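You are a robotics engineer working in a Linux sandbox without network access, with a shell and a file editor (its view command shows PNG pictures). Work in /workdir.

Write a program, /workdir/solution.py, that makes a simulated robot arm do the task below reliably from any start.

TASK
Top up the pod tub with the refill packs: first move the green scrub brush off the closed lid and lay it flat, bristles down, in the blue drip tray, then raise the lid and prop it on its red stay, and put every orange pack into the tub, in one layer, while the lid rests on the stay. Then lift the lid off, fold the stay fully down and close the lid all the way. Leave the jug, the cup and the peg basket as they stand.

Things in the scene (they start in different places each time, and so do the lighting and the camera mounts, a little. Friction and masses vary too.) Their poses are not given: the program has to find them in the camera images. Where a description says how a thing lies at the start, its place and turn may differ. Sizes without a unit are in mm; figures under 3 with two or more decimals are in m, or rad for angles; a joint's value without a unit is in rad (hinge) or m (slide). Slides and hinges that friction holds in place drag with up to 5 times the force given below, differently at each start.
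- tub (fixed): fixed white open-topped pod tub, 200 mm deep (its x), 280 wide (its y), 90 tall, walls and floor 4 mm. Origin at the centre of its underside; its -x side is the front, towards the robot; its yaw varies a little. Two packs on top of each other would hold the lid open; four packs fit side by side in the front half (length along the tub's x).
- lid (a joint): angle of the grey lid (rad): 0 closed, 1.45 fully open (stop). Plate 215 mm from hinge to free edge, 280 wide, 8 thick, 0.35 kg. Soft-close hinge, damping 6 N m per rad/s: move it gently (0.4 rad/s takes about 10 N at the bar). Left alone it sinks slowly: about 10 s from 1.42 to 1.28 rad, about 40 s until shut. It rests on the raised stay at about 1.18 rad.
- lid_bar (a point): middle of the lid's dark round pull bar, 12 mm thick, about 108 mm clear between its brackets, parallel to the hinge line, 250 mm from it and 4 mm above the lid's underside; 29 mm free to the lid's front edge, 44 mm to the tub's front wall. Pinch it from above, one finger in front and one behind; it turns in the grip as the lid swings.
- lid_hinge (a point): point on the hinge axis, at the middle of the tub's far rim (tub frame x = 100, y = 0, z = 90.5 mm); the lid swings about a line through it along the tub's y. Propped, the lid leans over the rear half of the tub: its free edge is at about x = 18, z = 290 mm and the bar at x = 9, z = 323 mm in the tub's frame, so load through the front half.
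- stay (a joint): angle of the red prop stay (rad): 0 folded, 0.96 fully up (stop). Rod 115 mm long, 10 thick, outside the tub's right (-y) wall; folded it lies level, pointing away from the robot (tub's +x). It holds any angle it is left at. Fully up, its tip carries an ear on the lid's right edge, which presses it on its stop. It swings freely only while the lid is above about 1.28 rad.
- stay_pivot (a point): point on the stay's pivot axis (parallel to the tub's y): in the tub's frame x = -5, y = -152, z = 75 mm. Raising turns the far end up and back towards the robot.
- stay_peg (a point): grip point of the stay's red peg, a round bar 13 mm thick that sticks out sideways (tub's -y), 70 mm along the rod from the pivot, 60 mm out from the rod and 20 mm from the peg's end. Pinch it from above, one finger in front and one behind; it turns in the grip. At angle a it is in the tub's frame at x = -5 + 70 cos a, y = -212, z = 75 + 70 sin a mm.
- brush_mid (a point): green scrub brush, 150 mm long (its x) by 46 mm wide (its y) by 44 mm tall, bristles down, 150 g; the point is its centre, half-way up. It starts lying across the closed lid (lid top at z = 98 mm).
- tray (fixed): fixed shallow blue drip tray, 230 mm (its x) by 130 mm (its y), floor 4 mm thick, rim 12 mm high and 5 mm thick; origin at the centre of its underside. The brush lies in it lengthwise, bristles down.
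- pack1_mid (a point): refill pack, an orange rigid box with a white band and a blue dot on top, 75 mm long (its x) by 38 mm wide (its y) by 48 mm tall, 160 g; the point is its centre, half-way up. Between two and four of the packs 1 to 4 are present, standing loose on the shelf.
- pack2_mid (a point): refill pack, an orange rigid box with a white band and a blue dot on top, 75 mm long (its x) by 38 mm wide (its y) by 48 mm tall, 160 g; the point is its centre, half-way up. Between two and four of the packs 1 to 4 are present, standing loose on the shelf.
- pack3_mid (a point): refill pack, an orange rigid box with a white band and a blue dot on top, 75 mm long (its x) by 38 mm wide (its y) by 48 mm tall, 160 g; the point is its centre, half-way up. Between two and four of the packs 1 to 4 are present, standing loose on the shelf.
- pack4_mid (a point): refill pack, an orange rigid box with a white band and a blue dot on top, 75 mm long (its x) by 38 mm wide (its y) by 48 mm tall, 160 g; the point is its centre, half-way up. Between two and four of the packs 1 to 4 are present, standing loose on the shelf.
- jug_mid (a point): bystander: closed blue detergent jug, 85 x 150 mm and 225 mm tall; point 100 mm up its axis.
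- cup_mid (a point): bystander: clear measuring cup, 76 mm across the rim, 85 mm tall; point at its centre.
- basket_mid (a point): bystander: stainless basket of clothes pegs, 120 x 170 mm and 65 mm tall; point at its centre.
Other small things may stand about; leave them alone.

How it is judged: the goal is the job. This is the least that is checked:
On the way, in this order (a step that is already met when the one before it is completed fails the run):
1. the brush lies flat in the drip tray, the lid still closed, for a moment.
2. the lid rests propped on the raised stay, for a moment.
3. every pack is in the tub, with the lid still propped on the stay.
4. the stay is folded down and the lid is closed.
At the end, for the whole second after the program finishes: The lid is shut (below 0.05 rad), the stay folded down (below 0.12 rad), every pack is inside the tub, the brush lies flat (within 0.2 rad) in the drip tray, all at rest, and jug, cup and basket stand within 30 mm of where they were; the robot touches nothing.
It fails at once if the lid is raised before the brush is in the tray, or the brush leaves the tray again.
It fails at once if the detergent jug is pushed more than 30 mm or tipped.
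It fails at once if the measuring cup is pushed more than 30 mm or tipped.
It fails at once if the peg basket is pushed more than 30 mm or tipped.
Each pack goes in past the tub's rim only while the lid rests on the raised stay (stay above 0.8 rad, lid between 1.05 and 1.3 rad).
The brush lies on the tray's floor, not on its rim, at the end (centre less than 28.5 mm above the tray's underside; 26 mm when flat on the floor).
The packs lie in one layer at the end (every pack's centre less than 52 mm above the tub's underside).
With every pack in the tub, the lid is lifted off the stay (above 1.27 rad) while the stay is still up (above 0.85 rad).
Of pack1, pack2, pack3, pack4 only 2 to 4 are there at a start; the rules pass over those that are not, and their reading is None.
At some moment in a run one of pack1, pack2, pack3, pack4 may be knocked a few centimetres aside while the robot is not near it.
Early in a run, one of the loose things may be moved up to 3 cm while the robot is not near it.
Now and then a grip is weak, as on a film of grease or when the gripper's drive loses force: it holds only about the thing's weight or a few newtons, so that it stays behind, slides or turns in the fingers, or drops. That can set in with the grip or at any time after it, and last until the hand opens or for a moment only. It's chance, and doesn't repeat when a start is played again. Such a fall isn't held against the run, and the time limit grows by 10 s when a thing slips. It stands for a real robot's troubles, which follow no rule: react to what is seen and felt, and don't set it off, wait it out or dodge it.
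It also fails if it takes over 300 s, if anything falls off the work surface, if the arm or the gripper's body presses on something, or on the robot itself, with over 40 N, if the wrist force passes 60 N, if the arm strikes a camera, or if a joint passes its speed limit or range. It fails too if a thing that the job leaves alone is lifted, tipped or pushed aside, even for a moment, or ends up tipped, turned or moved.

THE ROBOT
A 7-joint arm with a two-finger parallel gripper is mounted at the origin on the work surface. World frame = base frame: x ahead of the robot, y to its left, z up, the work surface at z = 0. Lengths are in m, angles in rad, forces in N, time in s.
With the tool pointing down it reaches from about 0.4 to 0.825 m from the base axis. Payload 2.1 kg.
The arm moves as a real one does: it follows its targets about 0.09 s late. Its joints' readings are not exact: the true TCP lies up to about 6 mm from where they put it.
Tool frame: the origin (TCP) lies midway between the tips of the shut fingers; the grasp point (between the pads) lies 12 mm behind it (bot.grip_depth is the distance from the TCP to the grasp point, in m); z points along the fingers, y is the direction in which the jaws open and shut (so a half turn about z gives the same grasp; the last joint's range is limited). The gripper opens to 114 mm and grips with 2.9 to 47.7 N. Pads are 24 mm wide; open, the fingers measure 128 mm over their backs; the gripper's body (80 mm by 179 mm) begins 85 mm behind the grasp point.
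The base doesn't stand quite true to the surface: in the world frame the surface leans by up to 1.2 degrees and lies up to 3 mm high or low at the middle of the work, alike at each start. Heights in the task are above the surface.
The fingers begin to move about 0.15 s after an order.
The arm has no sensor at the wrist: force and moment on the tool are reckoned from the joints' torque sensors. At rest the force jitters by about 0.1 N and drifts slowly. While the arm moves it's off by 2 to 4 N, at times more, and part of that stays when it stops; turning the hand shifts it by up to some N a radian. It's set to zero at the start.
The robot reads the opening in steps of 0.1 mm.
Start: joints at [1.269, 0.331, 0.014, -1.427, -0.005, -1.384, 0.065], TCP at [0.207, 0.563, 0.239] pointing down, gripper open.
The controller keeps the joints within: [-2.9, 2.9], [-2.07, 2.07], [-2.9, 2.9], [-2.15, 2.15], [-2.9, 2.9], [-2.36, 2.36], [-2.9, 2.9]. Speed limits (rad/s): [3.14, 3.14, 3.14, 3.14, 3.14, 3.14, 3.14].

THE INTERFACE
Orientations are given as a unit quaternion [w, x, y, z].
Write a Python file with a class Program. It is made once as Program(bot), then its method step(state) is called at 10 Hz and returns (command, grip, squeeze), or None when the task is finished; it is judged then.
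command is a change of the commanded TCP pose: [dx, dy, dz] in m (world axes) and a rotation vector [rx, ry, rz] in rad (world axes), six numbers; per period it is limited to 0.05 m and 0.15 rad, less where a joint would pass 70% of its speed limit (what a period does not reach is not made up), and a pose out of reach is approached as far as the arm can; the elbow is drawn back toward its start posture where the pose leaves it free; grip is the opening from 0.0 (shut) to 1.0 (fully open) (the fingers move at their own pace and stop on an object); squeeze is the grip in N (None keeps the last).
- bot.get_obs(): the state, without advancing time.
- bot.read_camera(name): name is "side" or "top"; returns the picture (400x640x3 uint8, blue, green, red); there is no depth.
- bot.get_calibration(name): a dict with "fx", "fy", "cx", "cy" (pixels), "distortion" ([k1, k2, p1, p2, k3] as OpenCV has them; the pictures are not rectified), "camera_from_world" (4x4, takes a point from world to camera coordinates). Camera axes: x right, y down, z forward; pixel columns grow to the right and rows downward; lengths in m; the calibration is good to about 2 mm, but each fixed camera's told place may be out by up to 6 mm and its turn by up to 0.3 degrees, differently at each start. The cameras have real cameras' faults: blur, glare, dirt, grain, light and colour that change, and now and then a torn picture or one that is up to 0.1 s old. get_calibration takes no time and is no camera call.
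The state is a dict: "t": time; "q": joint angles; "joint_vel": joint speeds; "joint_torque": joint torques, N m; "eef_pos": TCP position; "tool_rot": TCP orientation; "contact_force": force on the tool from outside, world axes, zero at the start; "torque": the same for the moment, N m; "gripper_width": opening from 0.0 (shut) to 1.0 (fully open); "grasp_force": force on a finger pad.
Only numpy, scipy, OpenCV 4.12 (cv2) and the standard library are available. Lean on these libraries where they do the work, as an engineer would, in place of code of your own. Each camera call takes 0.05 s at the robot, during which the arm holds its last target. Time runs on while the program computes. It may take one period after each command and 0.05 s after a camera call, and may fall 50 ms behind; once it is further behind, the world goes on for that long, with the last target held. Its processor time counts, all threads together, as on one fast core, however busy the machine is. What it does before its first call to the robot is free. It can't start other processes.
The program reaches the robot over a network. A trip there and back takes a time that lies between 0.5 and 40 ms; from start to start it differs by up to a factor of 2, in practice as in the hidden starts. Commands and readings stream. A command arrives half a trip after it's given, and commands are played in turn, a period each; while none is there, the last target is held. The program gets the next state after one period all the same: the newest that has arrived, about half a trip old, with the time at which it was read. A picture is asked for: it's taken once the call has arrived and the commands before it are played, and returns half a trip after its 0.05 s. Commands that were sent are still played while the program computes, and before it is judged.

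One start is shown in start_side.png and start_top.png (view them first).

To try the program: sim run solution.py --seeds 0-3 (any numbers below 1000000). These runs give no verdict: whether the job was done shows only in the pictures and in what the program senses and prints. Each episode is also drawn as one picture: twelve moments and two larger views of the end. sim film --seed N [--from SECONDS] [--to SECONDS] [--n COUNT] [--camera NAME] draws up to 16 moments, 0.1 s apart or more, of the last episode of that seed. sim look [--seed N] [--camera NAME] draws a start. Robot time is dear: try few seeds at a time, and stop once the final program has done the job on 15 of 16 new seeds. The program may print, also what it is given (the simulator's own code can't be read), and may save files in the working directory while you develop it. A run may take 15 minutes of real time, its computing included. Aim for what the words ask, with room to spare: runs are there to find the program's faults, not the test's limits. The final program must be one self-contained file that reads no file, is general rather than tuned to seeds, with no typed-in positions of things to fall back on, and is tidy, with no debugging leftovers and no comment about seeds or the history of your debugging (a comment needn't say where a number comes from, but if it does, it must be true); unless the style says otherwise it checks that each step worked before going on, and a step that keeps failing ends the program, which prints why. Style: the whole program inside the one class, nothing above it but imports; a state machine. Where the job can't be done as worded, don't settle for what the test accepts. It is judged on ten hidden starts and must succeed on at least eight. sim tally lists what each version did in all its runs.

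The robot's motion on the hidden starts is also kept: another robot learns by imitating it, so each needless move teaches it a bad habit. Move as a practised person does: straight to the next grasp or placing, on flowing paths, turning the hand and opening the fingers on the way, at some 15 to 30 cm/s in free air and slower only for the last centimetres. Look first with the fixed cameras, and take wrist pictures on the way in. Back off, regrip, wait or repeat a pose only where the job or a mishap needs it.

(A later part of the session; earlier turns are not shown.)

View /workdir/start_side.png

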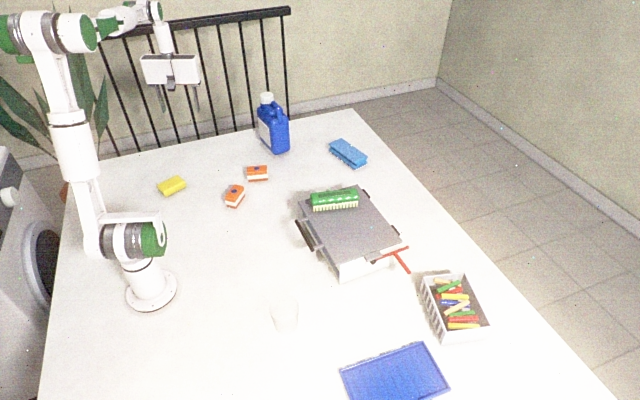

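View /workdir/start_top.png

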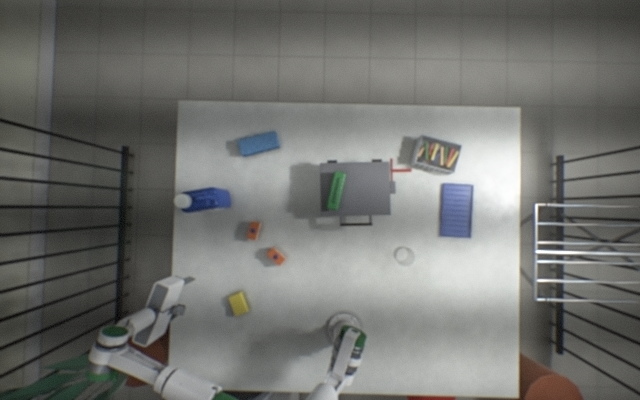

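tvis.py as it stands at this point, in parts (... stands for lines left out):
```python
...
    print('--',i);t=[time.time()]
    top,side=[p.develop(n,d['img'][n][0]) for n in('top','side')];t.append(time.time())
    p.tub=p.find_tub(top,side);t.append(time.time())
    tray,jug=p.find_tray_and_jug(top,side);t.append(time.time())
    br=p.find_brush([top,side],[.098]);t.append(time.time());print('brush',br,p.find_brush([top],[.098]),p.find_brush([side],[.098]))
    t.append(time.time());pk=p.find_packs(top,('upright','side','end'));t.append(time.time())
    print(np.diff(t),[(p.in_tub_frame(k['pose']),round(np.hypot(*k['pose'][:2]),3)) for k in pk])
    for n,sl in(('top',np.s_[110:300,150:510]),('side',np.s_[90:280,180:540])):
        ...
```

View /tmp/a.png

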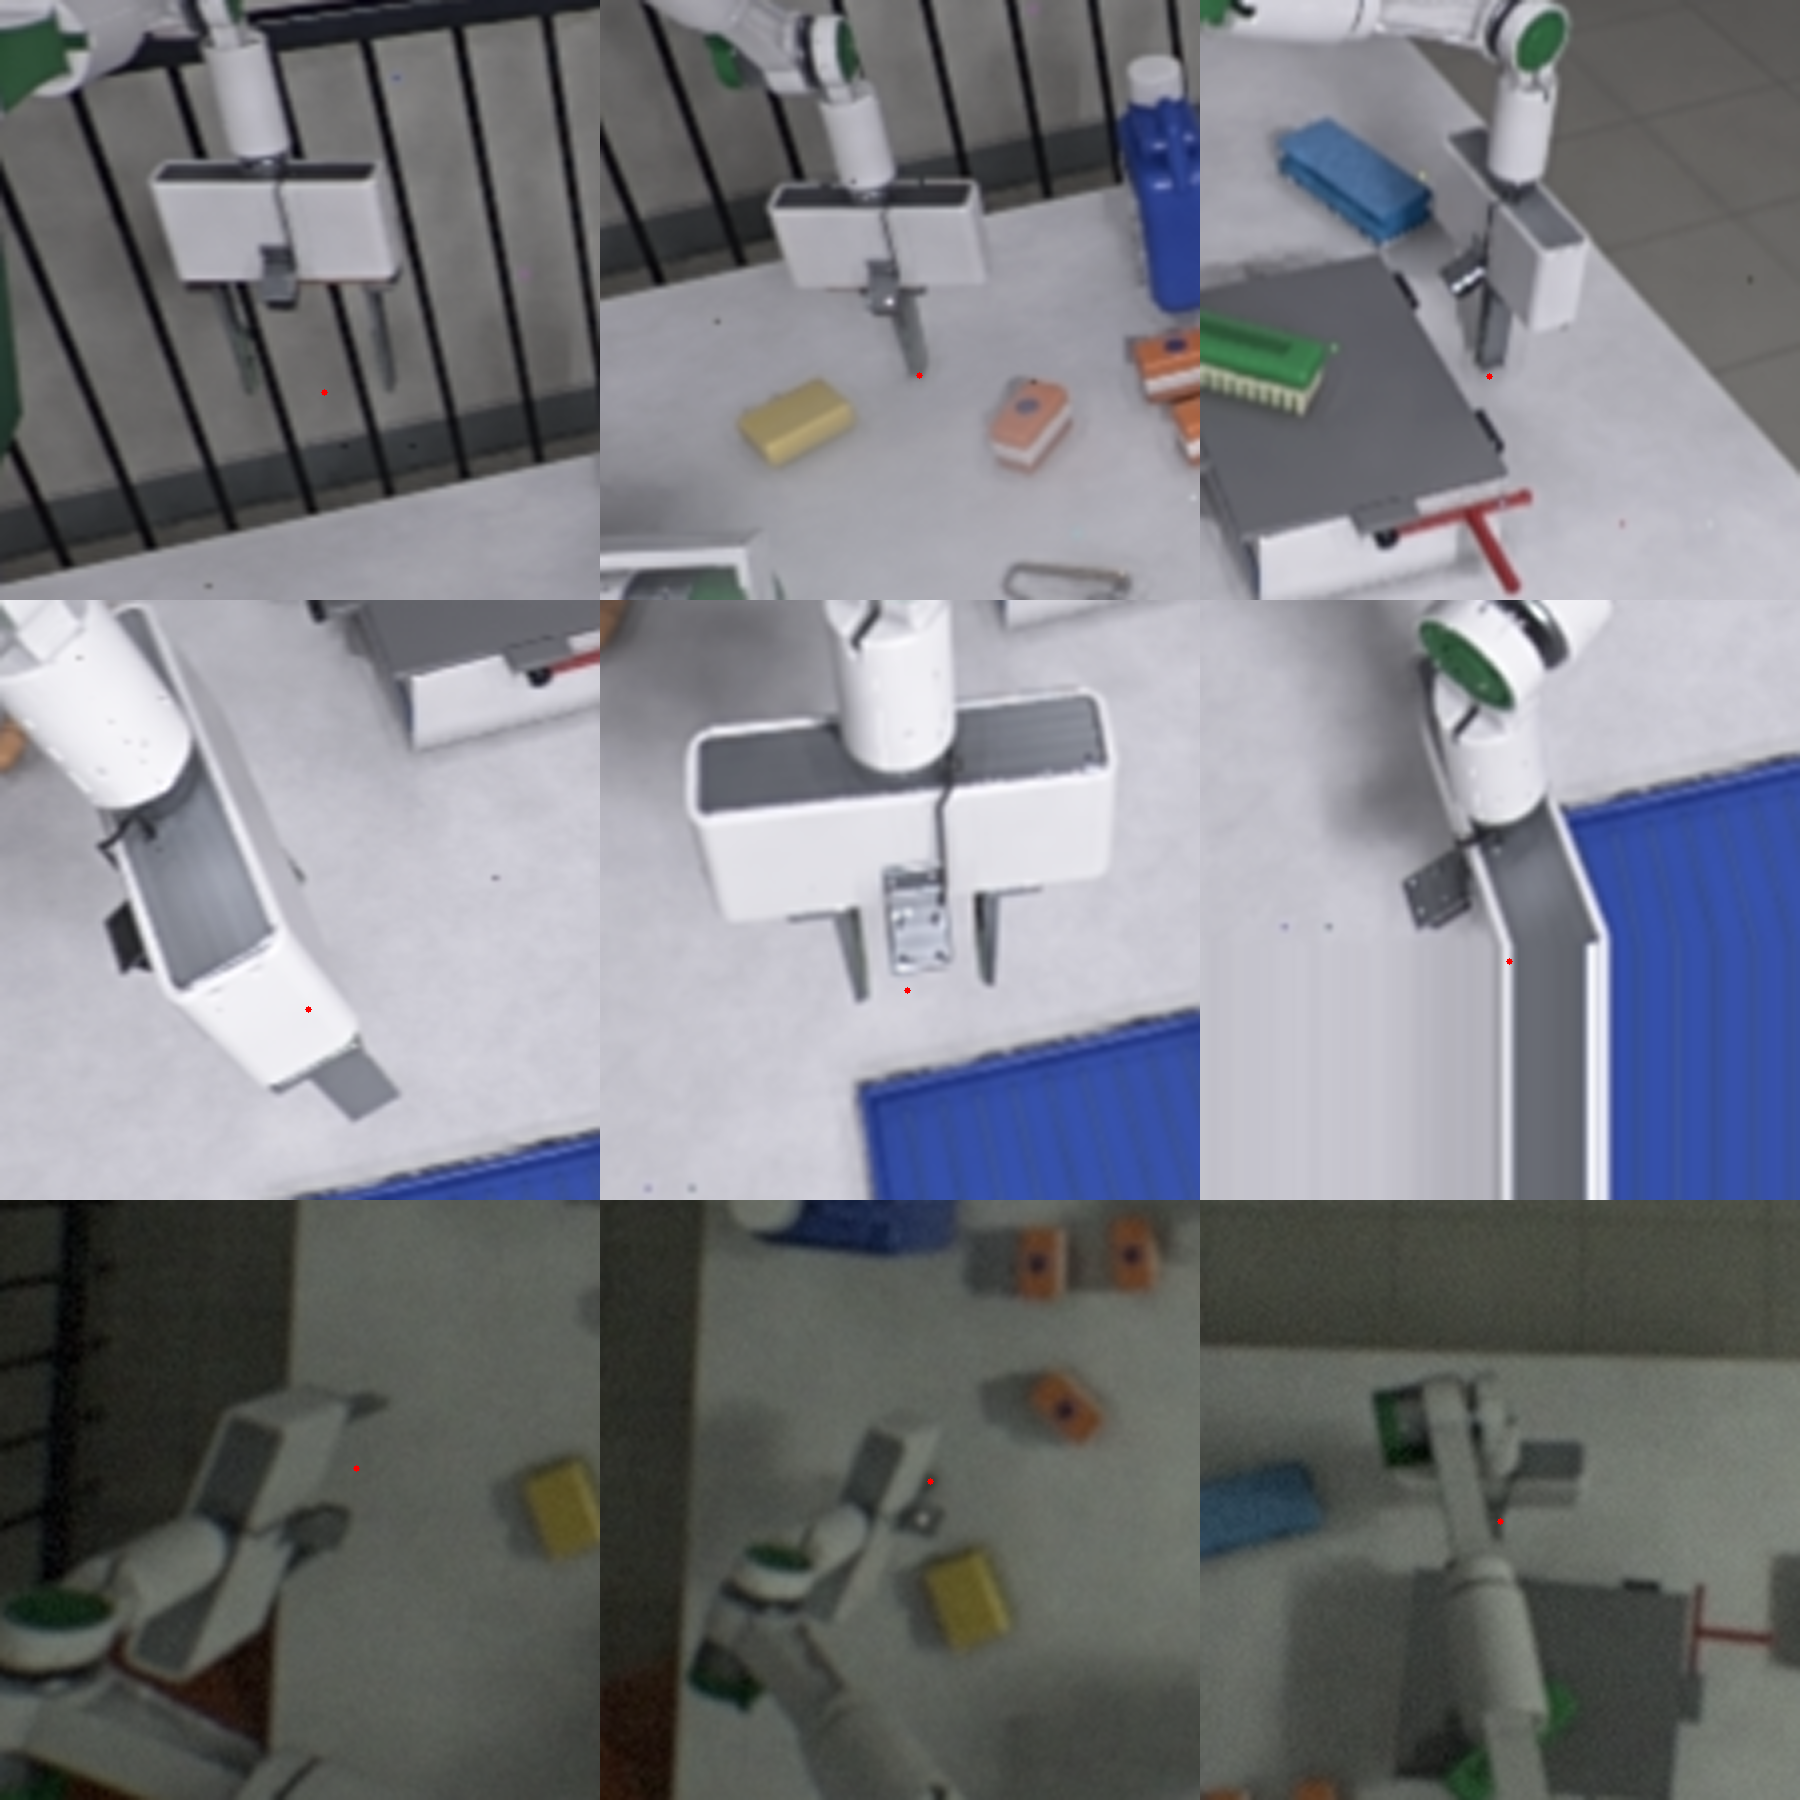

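```bash
cd /workdir; python3 - <<'E'
s=open('p_vis.py').read()
a=s.index('    def develop(');
s=s[:a]+'''    def develop(self, name, picture):
        """Colour maps of a picture, white-balanced on the work surface."""
        view = {"cam": self.cams[name], "seen": np.ones(picture.shape[:2], np.uint8)}
        table = self.overhead(view, picture, 0.0, 0.02)[0].reshape(-1, 3)
        white = np.maximum(np.median(table[table.sum(1) >= np.median(table.sum(1))], 0), 1)
        b, g, r = (plane.astype(np.float32) / float(level) for plane, level in zip(cv2.split(picture), white))
        view.update(red=r - np.maximum(g, b), green=g - (r + b) / 2, blue=b - (r + g) / 2, dark=-np.sqrt(b + g + r),
                    greenest=g - np.maximum(r, b))
        return view

    def look(self, name):
        """Take a picture and mark the pixels that the arm hides."""
        view = self.develop(name, self.bot.read_camera(name))
        return self.without(view, self.arm_shapes())

    def without(self, view, solids):
        """The view less the pixels that some convex solids cover."""
        seen = view["seen"].copy()
        for points in solids:
            cv2.fillConvexPoly(seen, cv2.convexHull(np.round(self.project(view["cam"], points)).astype(np.int32)), 0)
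        return dict(view, seen=seen)

    def draw(self, cam, shapes, pose, origin, size):
        """Paint convex shapes, each (points, level), back to front, as softly as a camera shows them."""
        canvas = np.zeros((size[1] * 4, size[0] * 4), np.uint8)
        uv = self.project(cam, self.place(pose, np.vstack([points for points, _ in shapes])))
        uv = np.round(((uv - origin) * 4 + 1.5) * 16).astype(np.int32)
        start = 0
        for points, level in shapes:
            cv2.fillConvexPoly(canvas, cv2.convexHull(uv[start:start + len(points)]), int(255 * level), shift=4)
            start += len(points)
        return cv2.GaussianBlur(cv2.resize(canvas, size, interpolation=cv2.INTER_AREA).astype(np.float32), (0, 0), 0.8)

    def comparer(self, view, channel, shapes, pose, margin=4, blur=0.5):
        """A function of the pose that compares shapes with the picture near `pose`; None if they are hidden.

        It returns the difference of drawing and picture, each scaled to length 1.
        Brightness is compared by its edges only, so that shadows don't matter.
        """
        cam = view["cam"]
        uv = self.project(cam, self.place(pose, np.vstack([points for points, _ in shapes])))
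        low = np.maximum(np.floor(uv.min(0)).astype(int) - margin, 0)
        high = np.minimum(np.ceil(uv.max(0)).astype(int) + margin + 1, view["seen"].shape[::-1])
        if (high - low).min() < 2 * margin:
            return None
        window, size = np.s_[low[1]:high[1], low[0]:high[0]], (high - low).tolist()
        outline = self.draw(cam, [(points, 1) for points, _ in shapes], pose, low, size) > 75
        near = cv2.dilate(outline.astype(np.uint8), np.ones((2 * margin - 1,) * 2, np.uint8)) > 0
        use = near & (view["seen"][window] > 0)
        if (use & outline).sum() < 0.55 * outline.sum() or use.sum() < 30:
            return None

        def unit(image):
            values = (self.edges(image, blur) if channel == "dark" else cv2.GaussianBlur(image, (0, 0), blur))[use]
            values -= values.mean()
            return values / (np.linalg.norm(values) + 1e-9)

        seen = unit(view[channel][window])
        return lambda trial: unit(self.draw(cam, shapes, trial, low, size)) - seen

    @staticmethod
    def edges(image, blur):
        return cv2.GaussianBlur(image, (0, 0), blur) - cv2.GaussianBlur(image, (0, 0), blur + 1.5)

    def correlation(self, view, channel, shapes, pose):
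        """How well shapes match the picture, up to 1; None if they are hidden."""
        compare = self.comparer(view, channel, shapes, pose)
        return compare and 1 - np.sum(compare(pose) ** 2) / 2

    def fit(self, cues, pose, rounds=((4, 0.5),)):
        """Fit a pose to cues, each (view, channel, shapes), in rounds of (margin, blur). Returns (pose, correlation)."""
        pose, score = np.array(pose, float), 0.0
        unit = np.array([0.002, 0.002, 0.03])
        for margin, blur in rounds:
            terms = [term for term in (self.comparer(*cue, pose, margin, blur) for cue in cues) if term]
            if not terms:
                return pose, 0.0

            def residual(u):
                return np.concatenate([compare(pose + u * unit) for compare in terms]).astype(float)

            def jacobian(u):
                return np.stack([residual(u + d) - residual(u - d) for d in np.eye(3) / 2], 1)

            result = least_squares(residual, np.zeros(3), jacobian, x_scale=4.0, max_nfev=6, ftol=5e-3)
            pose, score = pose + result.x * unit, 1 - result.cost / len(terms)
        return pose, score

    def patches(self, view, channel, z):
        """Where on the level z a colour has at least 40 % of its strength nearby, and the grid's (x, y)."""
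        image, grid = self.overhead(view, cv2.blur(view[channel], (3, 3)) * view["seen"], z, self.GRID)
        return image > np.maximum(0.4 * cv2.dilate(image, np.ones((9, 9), np.uint8)), 0.035), grid

    def blobs(self, view, channel, z, min_area):
        """(pose, length, width) of each patch of a colour, taken to lie at the height z."""
        mask, grid = self.patches(view, channel, z)
        mask = cv2.morphologyEx(mask.astype(np.uint8), cv2.MORPH_OPEN, np.ones((3, 3), np.uint8))
        found = []
        for contour in cv2.findContours(mask, cv2.RETR_EXTERNAL, cv2.CHAIN_APPROX_NONE)[0]:
            if cv2.contourArea(contour) * self.GRID ** 2 >= min_area:
                (x, y), (a, b), angle = cv2.minAreaRect(grid[contour[:, 0, 1], contour[:, 0, 0]].astype(np.float32))
                found.append((np.array([x, y, np.radians(angle + 90 * (a < b))]), max(a, b), min(a, b)))
        return found

    # ------------------------------------------------------------------ how the things look

    def lid_shapes(self, angle):
        """The grey plate, its ear and the dark bar."""
        parts = [(self.corners((0.0, 0.215), (-0.140, 0.140), (0.002, 0.008)), 0.55),
                 (self.corners((0.082, 0.130), (-0.162, -0.140), (0.002, 0.008)), 0.5),
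                 (self.corners((0.245, 0.255), (-0.064, 0.064), (-0.001, 0.009)), 1.0)]
        return [(self.on_lid(angle, points), level) for points, level in parts]

    def stay_shapes(self, angle):
        parts = [self.corners((0.030, 0.118), (-0.004, 0.004), (-0.004, 0.004)),
                 self.corners((0.065, 0.075), (-0.080, 0.0), (-0.005, 0.005))]
        return [(self.on_stay(angle, points), 1.0) for points in parts]

    def brush_shapes(self, base):
        """The brush's green back."""
        return [(self.block((0.147, 0.043, 0.022), base + 0.021), 1.0)]

    def pack_shapes(self, cam, pose, rest, base):
        """An orange box less those parts of its white band and its blue dot that face the camera."""
        axes = {"upright": [0, 1, 2], "side": [0, 2, 1], "end": [2, 1, 0]}[rest]
        centre = np.array([0.0, 0.0, base + self.PACK[rest][2] / 2])
        eye = (self.turn(-pose[2]) @ (-cam["t"] @ cam["R"] - [pose[0], pose[1], 0.0]) - centre)[axes]
        x, y, z = np.array(self.PACK["upright"]) / 2
        band = (-0.012, 0.006) if rest == "upright" else (-0.009, 0.009)
        parts = [(self.corners((-x, x), (-y, y), (-z, z)), 1.0)]
        if abs(eye[0]) > x:
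            parts.append((self.corners([np.sign(eye[0]) * x], (-y, y), band), 0.0))
        if abs(eye[1]) > y:
            parts.append((self.corners((-x, x), [np.sign(eye[1]) * y], band), 0.0))
        if rest == "upright":
            ring = np.arange(8) * np.pi / 4
            parts.append((np.stack([0.0115 * np.cos(ring), 0.0115 * np.sin(ring), np.full(8, z)], 1), 0.0))
        return [(points[:, axes] + centre, level) for points, level in parts]

    # ------------------------------------------------------------------ finding the things

    def find_tub(self, top, side):
        """Find the shut tub in both views, and shift the cameras so that they agree on it."""
        step, half = 0.005, 40
        image, grid = self.overhead(top, top["dark"], self.LID_TOP, step)
        hinges = [(self.corners((0.099, 0.109), (y - 0.02, y + 0.02), (0.087, 0.097)), 1.0) for y in (-0.09, 0.09)]
        lid = hinges + self.lid_shapes(0.0)
        image, best = self.edges(image, 0.8), (-1.0, None)
        for yaw in np.arange(-0.6, 0.61, 0.05):
            template = np.zeros((2 * half + 1,) * 2, np.float32)
            for points, level in lid:
                cells = self.place((0.0, 0.0, yaw), points)[:, 1::-1] / step + half
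                cv2.fillConvexPoly(template, cv2.convexHull(np.round(cells * 16).astype(np.int32)), level, shift=4)
            match = cv2.matchTemplate(image, self.edges(template, 0.8), cv2.TM_CCOEFF_NORMED)
            _, score, _, (col, row) = cv2.minMaxLoc(match)
            if score > best[0]:
                best = (score, [*grid[row + half, col + half], yaw])
        fits = []
        for view in (top, side):
            cues = [(view, "dark", lid), (view, "red", self.stay_shapes(0.0))]
            fits.append(self.fit(cues, fits[0][0] if fits else best[1], ((8, 2.0), (4, 0.6))))
        (from_top, top_score), (from_side, side_score) = fits
        self.dbg('tub', from_top, top_score, (from_side - from_top) * 1000, side_score, best[0])
        if min(top_score, side_score) < 0.55 or np.linalg.norm((from_side - from_top)[:2]) > 0.025:
            return None
        tub = from_top + [0.45, 0.35, 0.25] * (from_side - from_top)
        self.shift_camera("top", (tub - from_top)[:2])
        self.shift_camera("side", (tub - from_side)[:2])
        return tub

    def shift_camera(self, name, xy):
        """Correct a camera's place so that it sees everything `xy` further on."""
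        self.cams[name]["t"] = self.cams[name]["t"] - self.cams[name]["R"][:, :2] @ xy

    def find_tray(self, top, side):
        """The blue patch of the tray's size that is flat in both views."""
        shapes, best = [(self.block((0.230, 0.130, 0.012)), 1.0)], (None, 0.75)
        for pose, length, width in self.blobs(top, "blue", 0.008, 0.012):
            if abs(length - 0.230) < 0.04 and abs(width - 0.130) < 0.03:
                found = self.fit([(view, "blue", shapes) for view in (top, side)], pose, ((5, 1.0),))
                self.dbg('tray', found)
                best = max(best, found, key=lambda fit: fit[1])
        return best[0]

    def find_jug(self, top, side):
        """The blue patch that is tall in both views."""
        shapes, best = [(self.block((0.078, 0.140, 0.175)), 1.0)], (None, 0.6)
        for pose, _, _ in self.blobs(top, "blue", 0.09, 0.005):
            if np.linalg.norm((pose - self.tray)[:2]) > 0.1:
                cues = [(view, "blue", shapes) for view in (top, side)]
                found = self.fit(cues, pose + [0, 0, np.pi / 2], ((9, 2.0), (5, 1.0)))
                self.dbg('jug', found)
                best = max(best, found, key=lambda fit: fit[1])
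        return best[0]

    def find_brush(self, views, base):
        """(pose, correlation) of the best fit of a brush that stands at the height `base`."""
        best = (None, 0.0)
        for pose, length, width in self.blobs(views[0], "greenest", base + 0.035, 0.0015):
            if 0.10 < length < 0.22 and width < 0.085:
                found = self.fit([(view, "green", self.brush_shapes(base)) for view in views], pose, ((5, 0.7),))
                best = max(best, found, key=lambda fit: fit[1])
        return best

    def pack_guesses(self, top):
        """Rough poses of the orange patches of about a pack's size."""
        mask, grid = self.patches(top, "red", 0.045)
        mask = mask.astype(np.float32)
        u, v = np.mgrid[-13:14, -13:14] * self.GRID
        yaws, response = np.arange(8) * np.pi / 8, []
        for yaw in yaws:
            along, across = abs(u * np.cos(yaw) + v * np.sin(yaw)), abs(v * np.cos(yaw) - u * np.sin(yaw))
            inside = (along < 0.038) & (across < 0.022)
            around = (along < 0.047) & (across < 0.031) & ~inside
            response.append(cv2.filter2D(mask, -1, np.float32(inside / inside.sum() - 0.5 * around / around.sum())))
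        strength, which, guesses = np.max(response, 0), np.argmax(response, 0), []
        while len(guesses) < 10 and strength.max() > 0.36:
            cell = np.unravel_index(strength.argmax(), strength.shape)
            guesses.append(np.array([*grid[cell], yaws[which[cell]]]))
            self.dbg('  guess', guesses[-1], strength.max())
            local = (grid - grid[cell]) @ self.turn(guesses[-1][2])[:2, :2]
            strength[(abs(local[..., 0]) < 0.056) & (abs(local[..., 1]) < 0.036)] = 0
        return guesses

    def find_packs(self, top, rests=("upright",)):
        """The packs in a top view, each a dict of pose, rest (which face is down), base height and score."""
        guesses, packs = self.pack_guesses(top), []
        for guess in guesses:
            others = [self.place(other, self.block((0.068, 0.032, 0.048))) for other in guesses if other is not guess]
            view = self.without(top, others)
            base = self.FLOOR if self.inside_tub(guess) else 0.0
            fits = []
            for rest in rests:
                pose, score = self.fit([(view, "red", self.pack_shapes(top["cam"], guess, rest, base))], guess)
                fits.append({"pose": pose, "rest": rest, "base": base, "score": score})
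            pack = max(fits, key=lambda found: found["score"])
            self.dbg('  cand', pack["pose"], [round(float(f["score"]), 2) for f in fits])
            if pack["score"] > 0.8:
                packs.append(pack)
        return packs

    def inside_tub(self, xy):
        return bool(np.all(abs(self.in_tub_frame(xy)) < [0.096, 0.136]))
'''
open('p_vis.py','w').write(s)
h=open('p_head.py').read()
open('p_head.py','w').write(h+"    GRID = 0.004  # cell size of the overhead maps\n\n")
t=open('tvis.py').read()
t=t.replace("tray,jug=p.find_tray_and_jug(top,side)","tray=p.tray=p.find_tray(top,side);jug=p.find_jug(top,side)").replace("[.098]",".098").replace(",('upright','side','end')","")
a=t.index("        sh=p.lid");b=t.index("        for s,_")
t=t[:a]+"""        sh=[(p.place(P,s),l) for P,S in [(p.tub,p.lid_shapes(0)+p.stay_shapes(0)),(tray,[(p.block((.23,.13,.012)),1)]),(jug,[(p.block(p.JUG),1)]),(br[0],p.brush_shapes(.098))]+[(k['pose'],p.pack_shapes(p.cams[n],k['pose'],k['rest'],0)) for k in pk] for s,l in S]
"""+t[b:]
open('tvis.py','w').write(t)
E
rm /tmp/a.png; OPENBLAS_NUM_THREADS=1 python3 tvis.py | sed 's/np.float64//g;s/array//g' | sed -E 's/([0-9]\.[0-9]{3})[0-9]+/\1/g' | awk '/guess/{printf "%s ",$NF;next}/cand/{printf "%s ",$NF;next}{print}'
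```

View /tmp/a.png

```text
-- 0
tub [ 0.594  0.048 -0.103] 0.743 [-8.214 -1.984  8.522] 0.752 0.588
tray (([ 0.461, -0.44 ,  2.895]), (0.973))
jug (([0.768, 0.354, 3.299]), (0.542))
jug (([ 0.621, -0.002,  2.708]), (0.494))
jug (([0.473, 0.619, 2.858]), (0.845))
brush (([0.548, 0.017, 1.079]), (0.952)) (([0.547, 0.016, 1.067]), (0.948)) (([0.548, 0.018, 1.085]), (0.961))
0.875 0.841 0.770 0.611 0.551 0.495 0.462 0.381 [0.97] [0.96] [0.95] [0.67] [0.64] [0.67] [0.57] [0.75] [0.02  0.125 0.122 0.02  0.028 0.245] [(([-0.276,  0.236]), (0.46)), (([-0.064,  0.273]), (0.643)), (([-0.086,  0.414]), (0.72))]
-- 1
tub [0.571 0.076 0.085] 0.673 [  2.574 -15.89   11.227] 0.656 0.612
tray (([0.536, 0.641, 1.748]), (0.516))
tray (([ 0.419, -0.439,  0.028]), (0.972))
jug (([0.761, 0.36 , 3.311]), (0.561))
jug (([0.523, 0.591, 3.442]), (0.726))
brush (([ 0.553, -0.006,  2.175]), (0.954)) (([ 0.553, -0.006,  2.18 ]), (0.975)) (([ 0.554, -0.005,  2.175]), (0.938))
0.875 0.816 0.567 0.515 0.416 [0.96] [0.96] [0.69] [0.62] [0.45] [0.011 0.116 0.1   0.013 0.024 0.208] [(([-0.176,  0.209]), (0.461)), (([-0.112,  0.395]), (0.623))]
-- 2
tub [ 0.61   0.052 -0.082] 0.829 [-0.829  6.324  6.258] 0.809 0.687
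tray (([ 0.381, -0.462,  2.965]), (0.974))
jug (([0.773, 0.361, 3.326]), (0.560))
jug (([0.508, 0.541, 3.014]), (0.865))
brush (([0.542, 0.086, 2.366]), (0.953)) (([0.541, 0.086, 2.363]), (0.977)) (([0.541, 0.086, 2.367]), (0.931))
0.896 0.876 0.857 0.623 0.587 0.583 0.560 0.403 0.394 0.384 [0.96] [0.96] [0.95] [0.58] [0.7] [0.66] [0.63] [0.67] [0.43] [0.46] [0.014 0.105 0.075 0.016 0.026 0.254] [(([-0.181,  0.317]), (0.596)), (([-0.328,  0.272]), (0.466)), (([-0.164,  0.222]), (0.547))]
-- 3
tub [0.601 0.093 0.017] 0.760 [-0.826  1.73   2.855] 0.724 0.636
tray (([ 0.478, -0.317,  3.149]), (0.966))
jug (([0.767, 0.35 , 3.314]), (0.544))
jug (([0.535, 0.552, 3.036]), (0.843))
jug (([0.657, 0.137, 2.922]), (0.345))
brush (([0.578, 0.064, 1.92 ]), (0.960)) (([0.578, 0.065, 1.917]), (0.977)) (([0.578, 0.062, 1.915]), (0.945))
0.867 0.849 0.610 0.564 0.539 0.507 0.391 [0.97] [0.97] [0.7] [0.69] [0.68] [0.61] [0.52] [0.03  0.116 0.125 0.016 0.023 0.234] [(([0.031, 0.24 ]), (0.711)), (([-0.124,  0.208]), (0.559))]
-- 4
tub [ 0.572  0.115 -0.091] 0.827 [-0.645 -1.039  8.615] 0.791 0.593
tray (([ 0.489, -0.356, -0.011]), (0.955))
jug (([0.465, 0.597, 2.982]), (0.870))
jug (([0.453, 0.543, 2.548]), (0.651))
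brush (([0.542, 0.17 , 1.392]), (0.975)) (([0.542, 0.17 , 1.392]), (0.982)) (([0.543, 0.17 , 1.394]), (0.968))
0.871 0.859 0.822 0.812 0.622 0.553 0.538 0.443 0.410 [0.96] [0.96] [0.97] [0.97] [0.72] [0.62] [0.67] [0.62] [0.46] [0.026 0.095 0.104 0.018 0.024 0.256] [(([0.049, 0.198]), (0.709)), (([-0.059,  0.201]), (0.62)), (([-0.179,  0.252]), (0.564)), (([-0.081,  0.311]), (0.675))]
-- 5
tub [ 0.577  0.069 -0.055] 0.728 [-0.178  4.116 23.556] 0.807 0.580
tray (([ 0.408, -0.496,  3.006]), (0.976))
jug (([0.765, 0.358, 3.322]), (0.564))
jug (([0.394, 0.63 , 3.059]), (0.875))
brush (([0.579, 0.065, 1.295]), (0.972)) (([0.578, 0.064, 1.291]), (0.981)) (([0.58 , 0.066, 1.296]), (0.968))
0.851 0.836 0.801 0.798 0.600 0.599 0.596 0.516 0.495 0.493 [0.96] [0.97] [0.97] [0.97] [0.71] [0.59] [0.66] [0.46] [0.29] [0.47] [0.007 0.117 0.073 0.014 0.024 0.253] [(([-0.075,  0.418]), (0.718)), (([-0.179,  0.31 ]), (0.568)), (([-0.128,  0.188]), (0.53)), (([0.002, 0.294]), (0.696))]
-- 6
tub [ 0.573 -0.003 -0.01 ] 0.686 [ 5.529  9.122 -2.972] 0.777 0.491
tray (([ 0.507, -0.362,  0.173]), (0.973))
jug (([0.77 , 0.356, 3.368]), (0.546))
jug (([0.497, 0.574, 3.058]), (0.836))
brush (([ 0.521, -0.037,  1.824]), (0.960)) (([ 0.521, -0.036,  1.826]), (0.976)) (([ 0.521, -0.038,  1.813]), (0.948))
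0.891 0.879 0.562 0.504 0.472 [0.95] [0.95] [0.65] [0.68] [0.5] [0.007 0.121 0.072 0.016 0.024 0.207] [(([-0.005,  0.302]), (0.649)), (([-0.242,  0.263]), (0.428))]
-- 7
tub [ 0.568  0.137 -0.053] 0.802 [-2.881  6.887  8.914] 0.783 0.534
tray (([ 0.506, -0.356,  3.032]), (0.979))
jug (([0.763, 0.355, 3.301]), (0.544))
jug (([0.461, 0.625, 3.014]), (0.855))
brush (([0.548, 0.191, 3.149]), (0.957)) (([0.547, 0.192, 3.153]), (0.974)) (([0.549, 0.19 , 3.151]), (0.942))
0.867 0.857 0.843 0.597 0.547 0.526 0.474 0.361 [0.95] [0.96] [0.97] [0.7] [0.53] [0.6] [0.51] [0.48] [0.033 0.112 0.083 0.018 0.023 0.237] [(([-0.14 ,  0.201]), (0.558)), (([-0.133,  0.339]), (0.662)), (([-0.259,  0.197]), (0.473))]
-- 8
tub [0.57  0.12  0.054] 0.751 [-2.86  -5.037  6.01 ] 0.757 0.574
tray (([ 0.318, -0.389,  3.024]), (0.964))
jug (([0.768, 0.352, 3.339]), (0.555))
jug (([0.519, 0.568, 3.147]), (0.812))
jug (([0.598, 0.161, 3.166]), (0.238))
brush (([0.542, 0.056, 2.202]), (0.957)) (([0.542, 0.056, 2.207]), (0.976)) (([0.543, 0.055, 2.194]), (0.940))
0.904 0.875 0.545 0.503 0.430 0.391 [0.94] [0.96] [0.62] [0.55] [0.51] [0.59] [0.007 0.113 0.125 0.02  0.029 0.222] [(([0.01 , 0.237]), (0.668)), (([-0.13 ,  0.234]), (0.548))]
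-- 9
tub [0.613 0.048 0.048] 0.763 [-13.037   3.674  15.422] 0.749 0.543
tray (([ 0.448, -0.383,  2.926]), (0.970))
jug (([0.766, 0.358, 3.286]), (0.559))
jug (([0.518, 0.584, 3.113]), (0.846))
jug (([ 0.254, -0.544,  3.233]), (0.210))
brush (([0.591, 0.051, 2.772]), (0.951)) (([0.591, 0.052, 2.769]), (0.974)) (([0.592, 0.05 , 2.793]), (0.936))
0.900 0.886 0.884 0.819 0.591 0.562 0.540 0.523 [0.96] [0.96] [0.96] [0.97] [0.63] [0.59] [0.65] [0.43] [0.019 0.135 0.123 0.017 0.027 0.266] [(([0.024, 0.23 ]), (0.679)), (([-0.225,  0.297]), (0.495)), (([-0.123,  0.413]), (0.649)), (([-0.094,  0.293]), (0.601))]
-- 10
tub [ 0.615 -0.062 -0.074] 0.740 [-0.811 10.352  8.788] 0.766 0.479
tray (([0.541, 0.645, 1.214]), (0.632))
tray (([ 0.408, -0.338,  3.059]), (0.963))
jug (([0.768, 0.359, 3.322]), (0.571))
jug (([ 0.598, -0.143,  3.003]), (0.270))
jug (([0.537, 0.586, 2.748]), (0.819))
brush (([ 0.594, -0.001,  2.129]), (0.961)) (([ 0.593, -0.   ,  2.125]), (0.983)) (([ 0.594, -0.002,  2.123]), (0.938))
0.828 0.817 0.617 0.539 0.513 0.479 0.433 0.432 0.431 0.392 [0.97] [0.98] [0.67] [0.63] [0.55] [0.49] [0.55] [0.57] [0.5] [0.66] [0.007 0.123 0.145 0.017 0.025 0.264] [(([-0.236,  0.391]), (0.536)), (([-0.048,  0.374]), (0.673))]
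-- 11
tub [ 0.562 -0.091 -0.096] 0.787 [ 7.809  5.259 10.736] 0.844 0.612
tray (([ 0.415, -0.484,  0.009]), (0.960))
jug (([0.765, 0.359, 3.317]), (0.576))
jug (([0.543, 0.545, 3.005]), (0.868))
jug (([ 0.516, -0.094,  3.287]), (0.527))
brush (([ 0.604, -0.042,  1.798]), (0.964)) (([ 0.603, -0.043,  1.797]), (0.977)) (([ 0.605, -0.042,  1.774]), (0.956))
0.863 0.849 0.575 0.550 0.475 [0.95] [0.97] [0.67] [0.59] [0.51] [0.007 0.119 0.106 0.016 0.025 0.211] [(([-0.241,  0.498]), (0.567)), (([-0.09 ,  0.235]), (0.521))]
```

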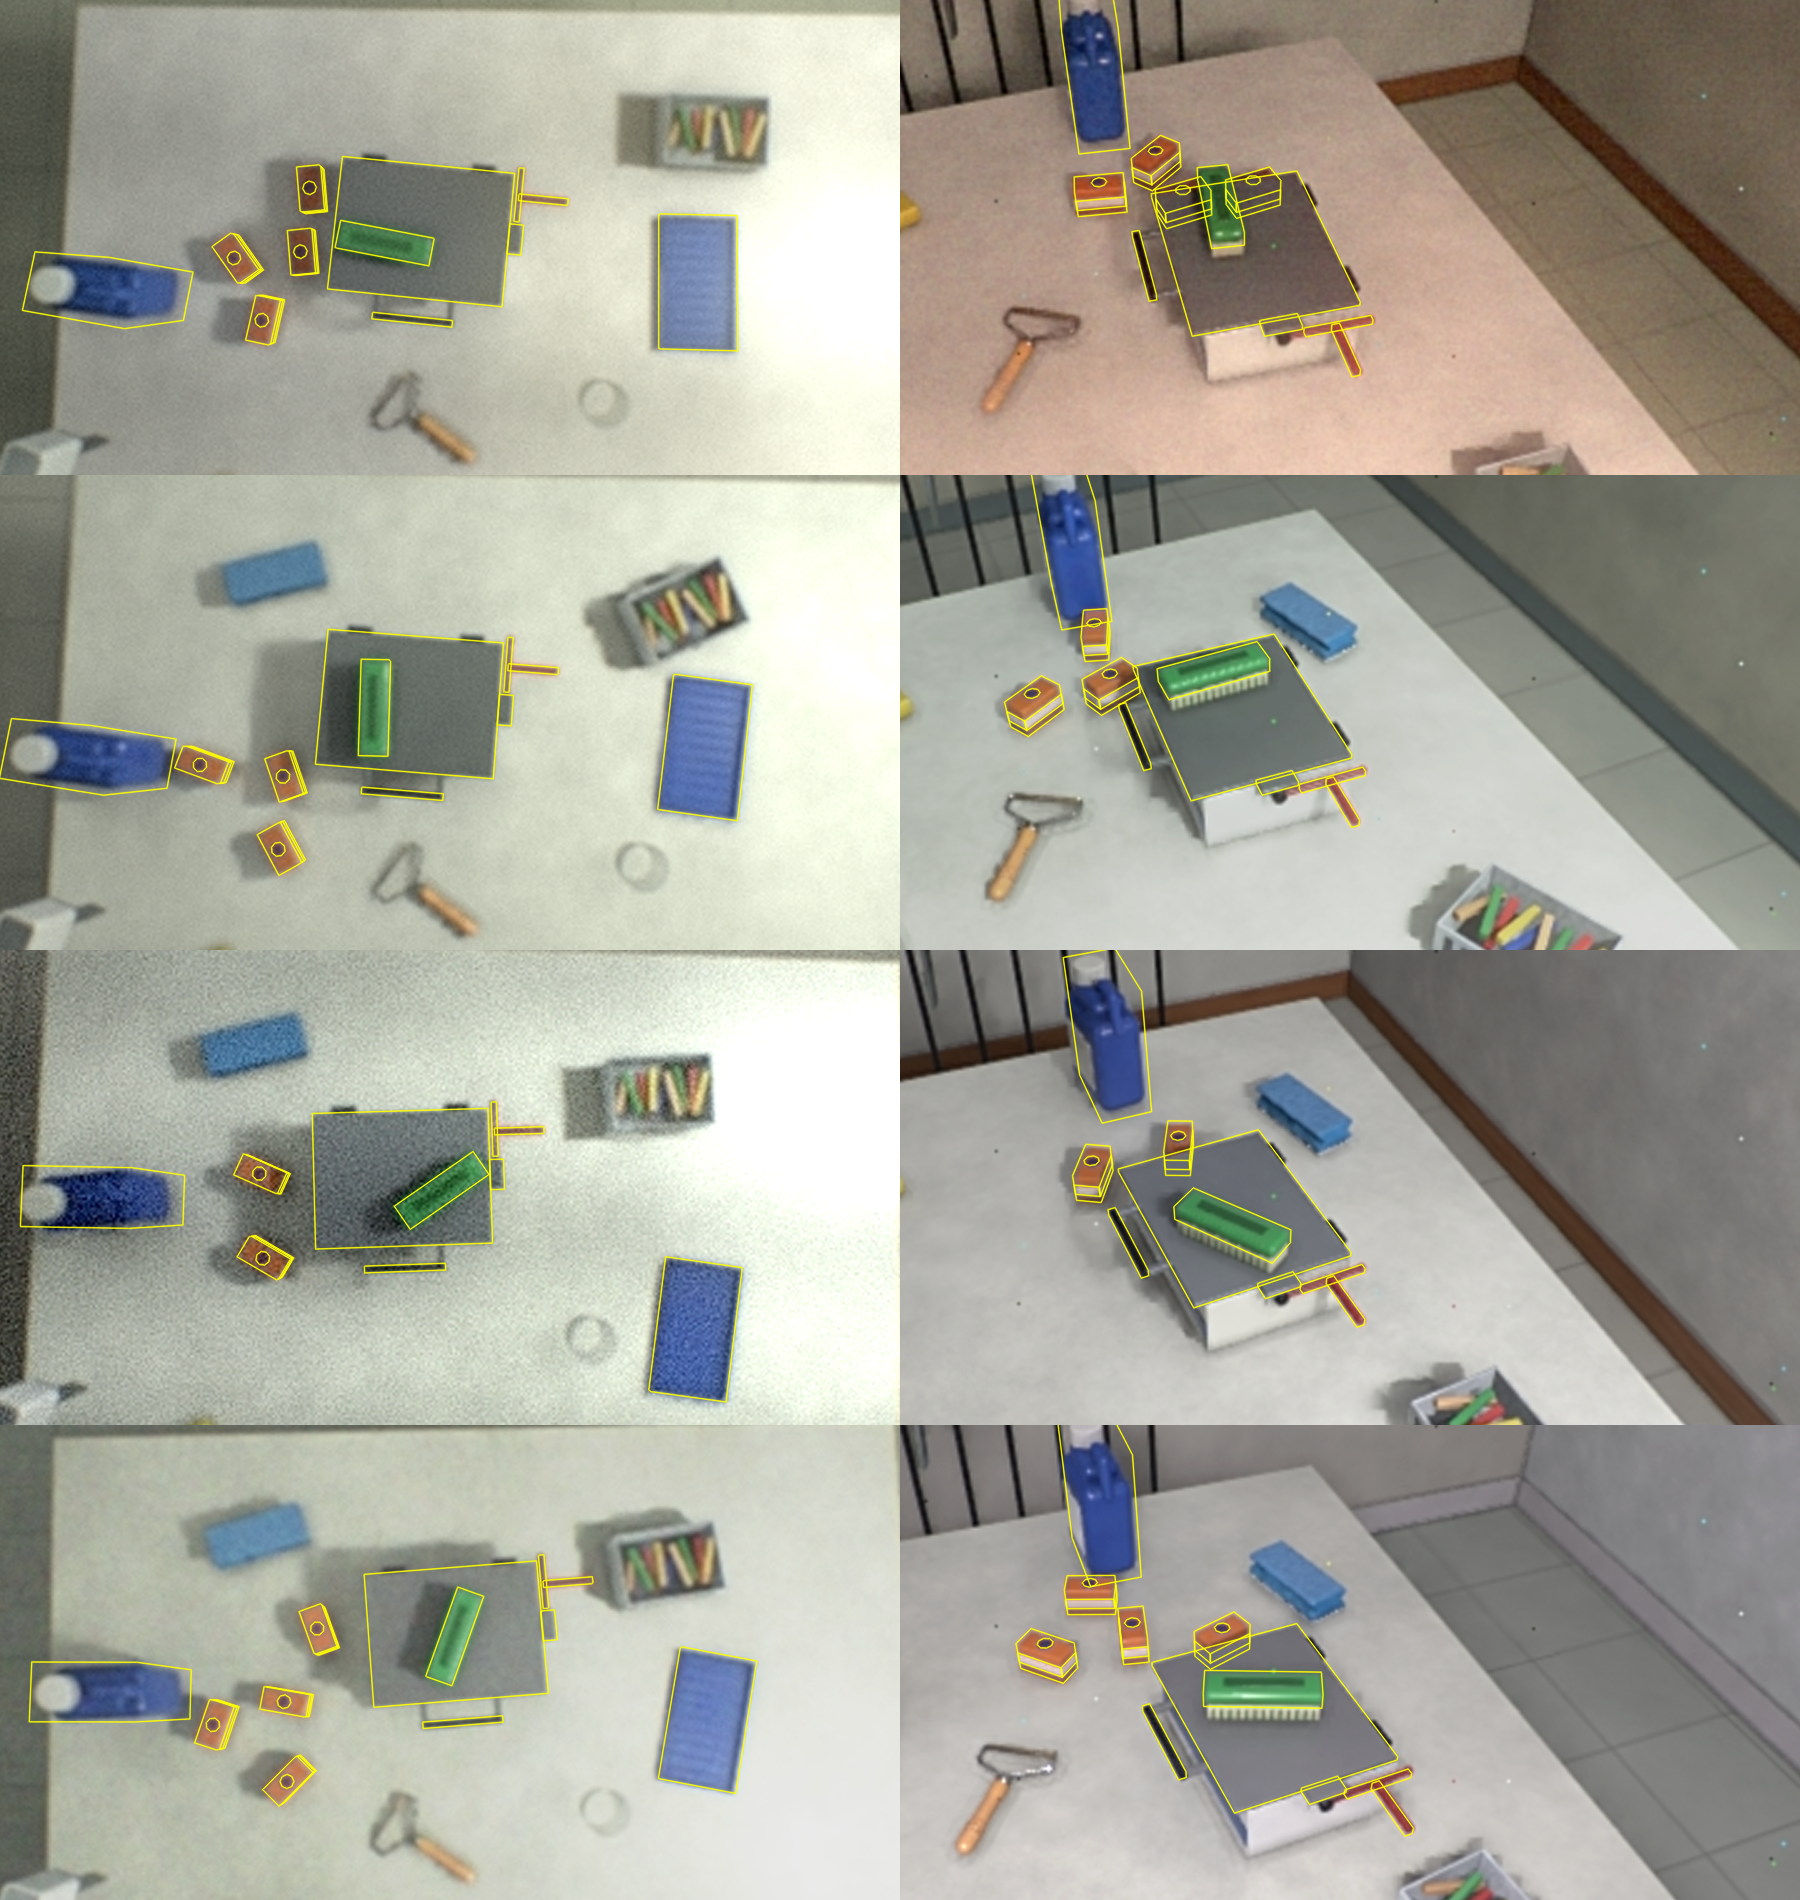

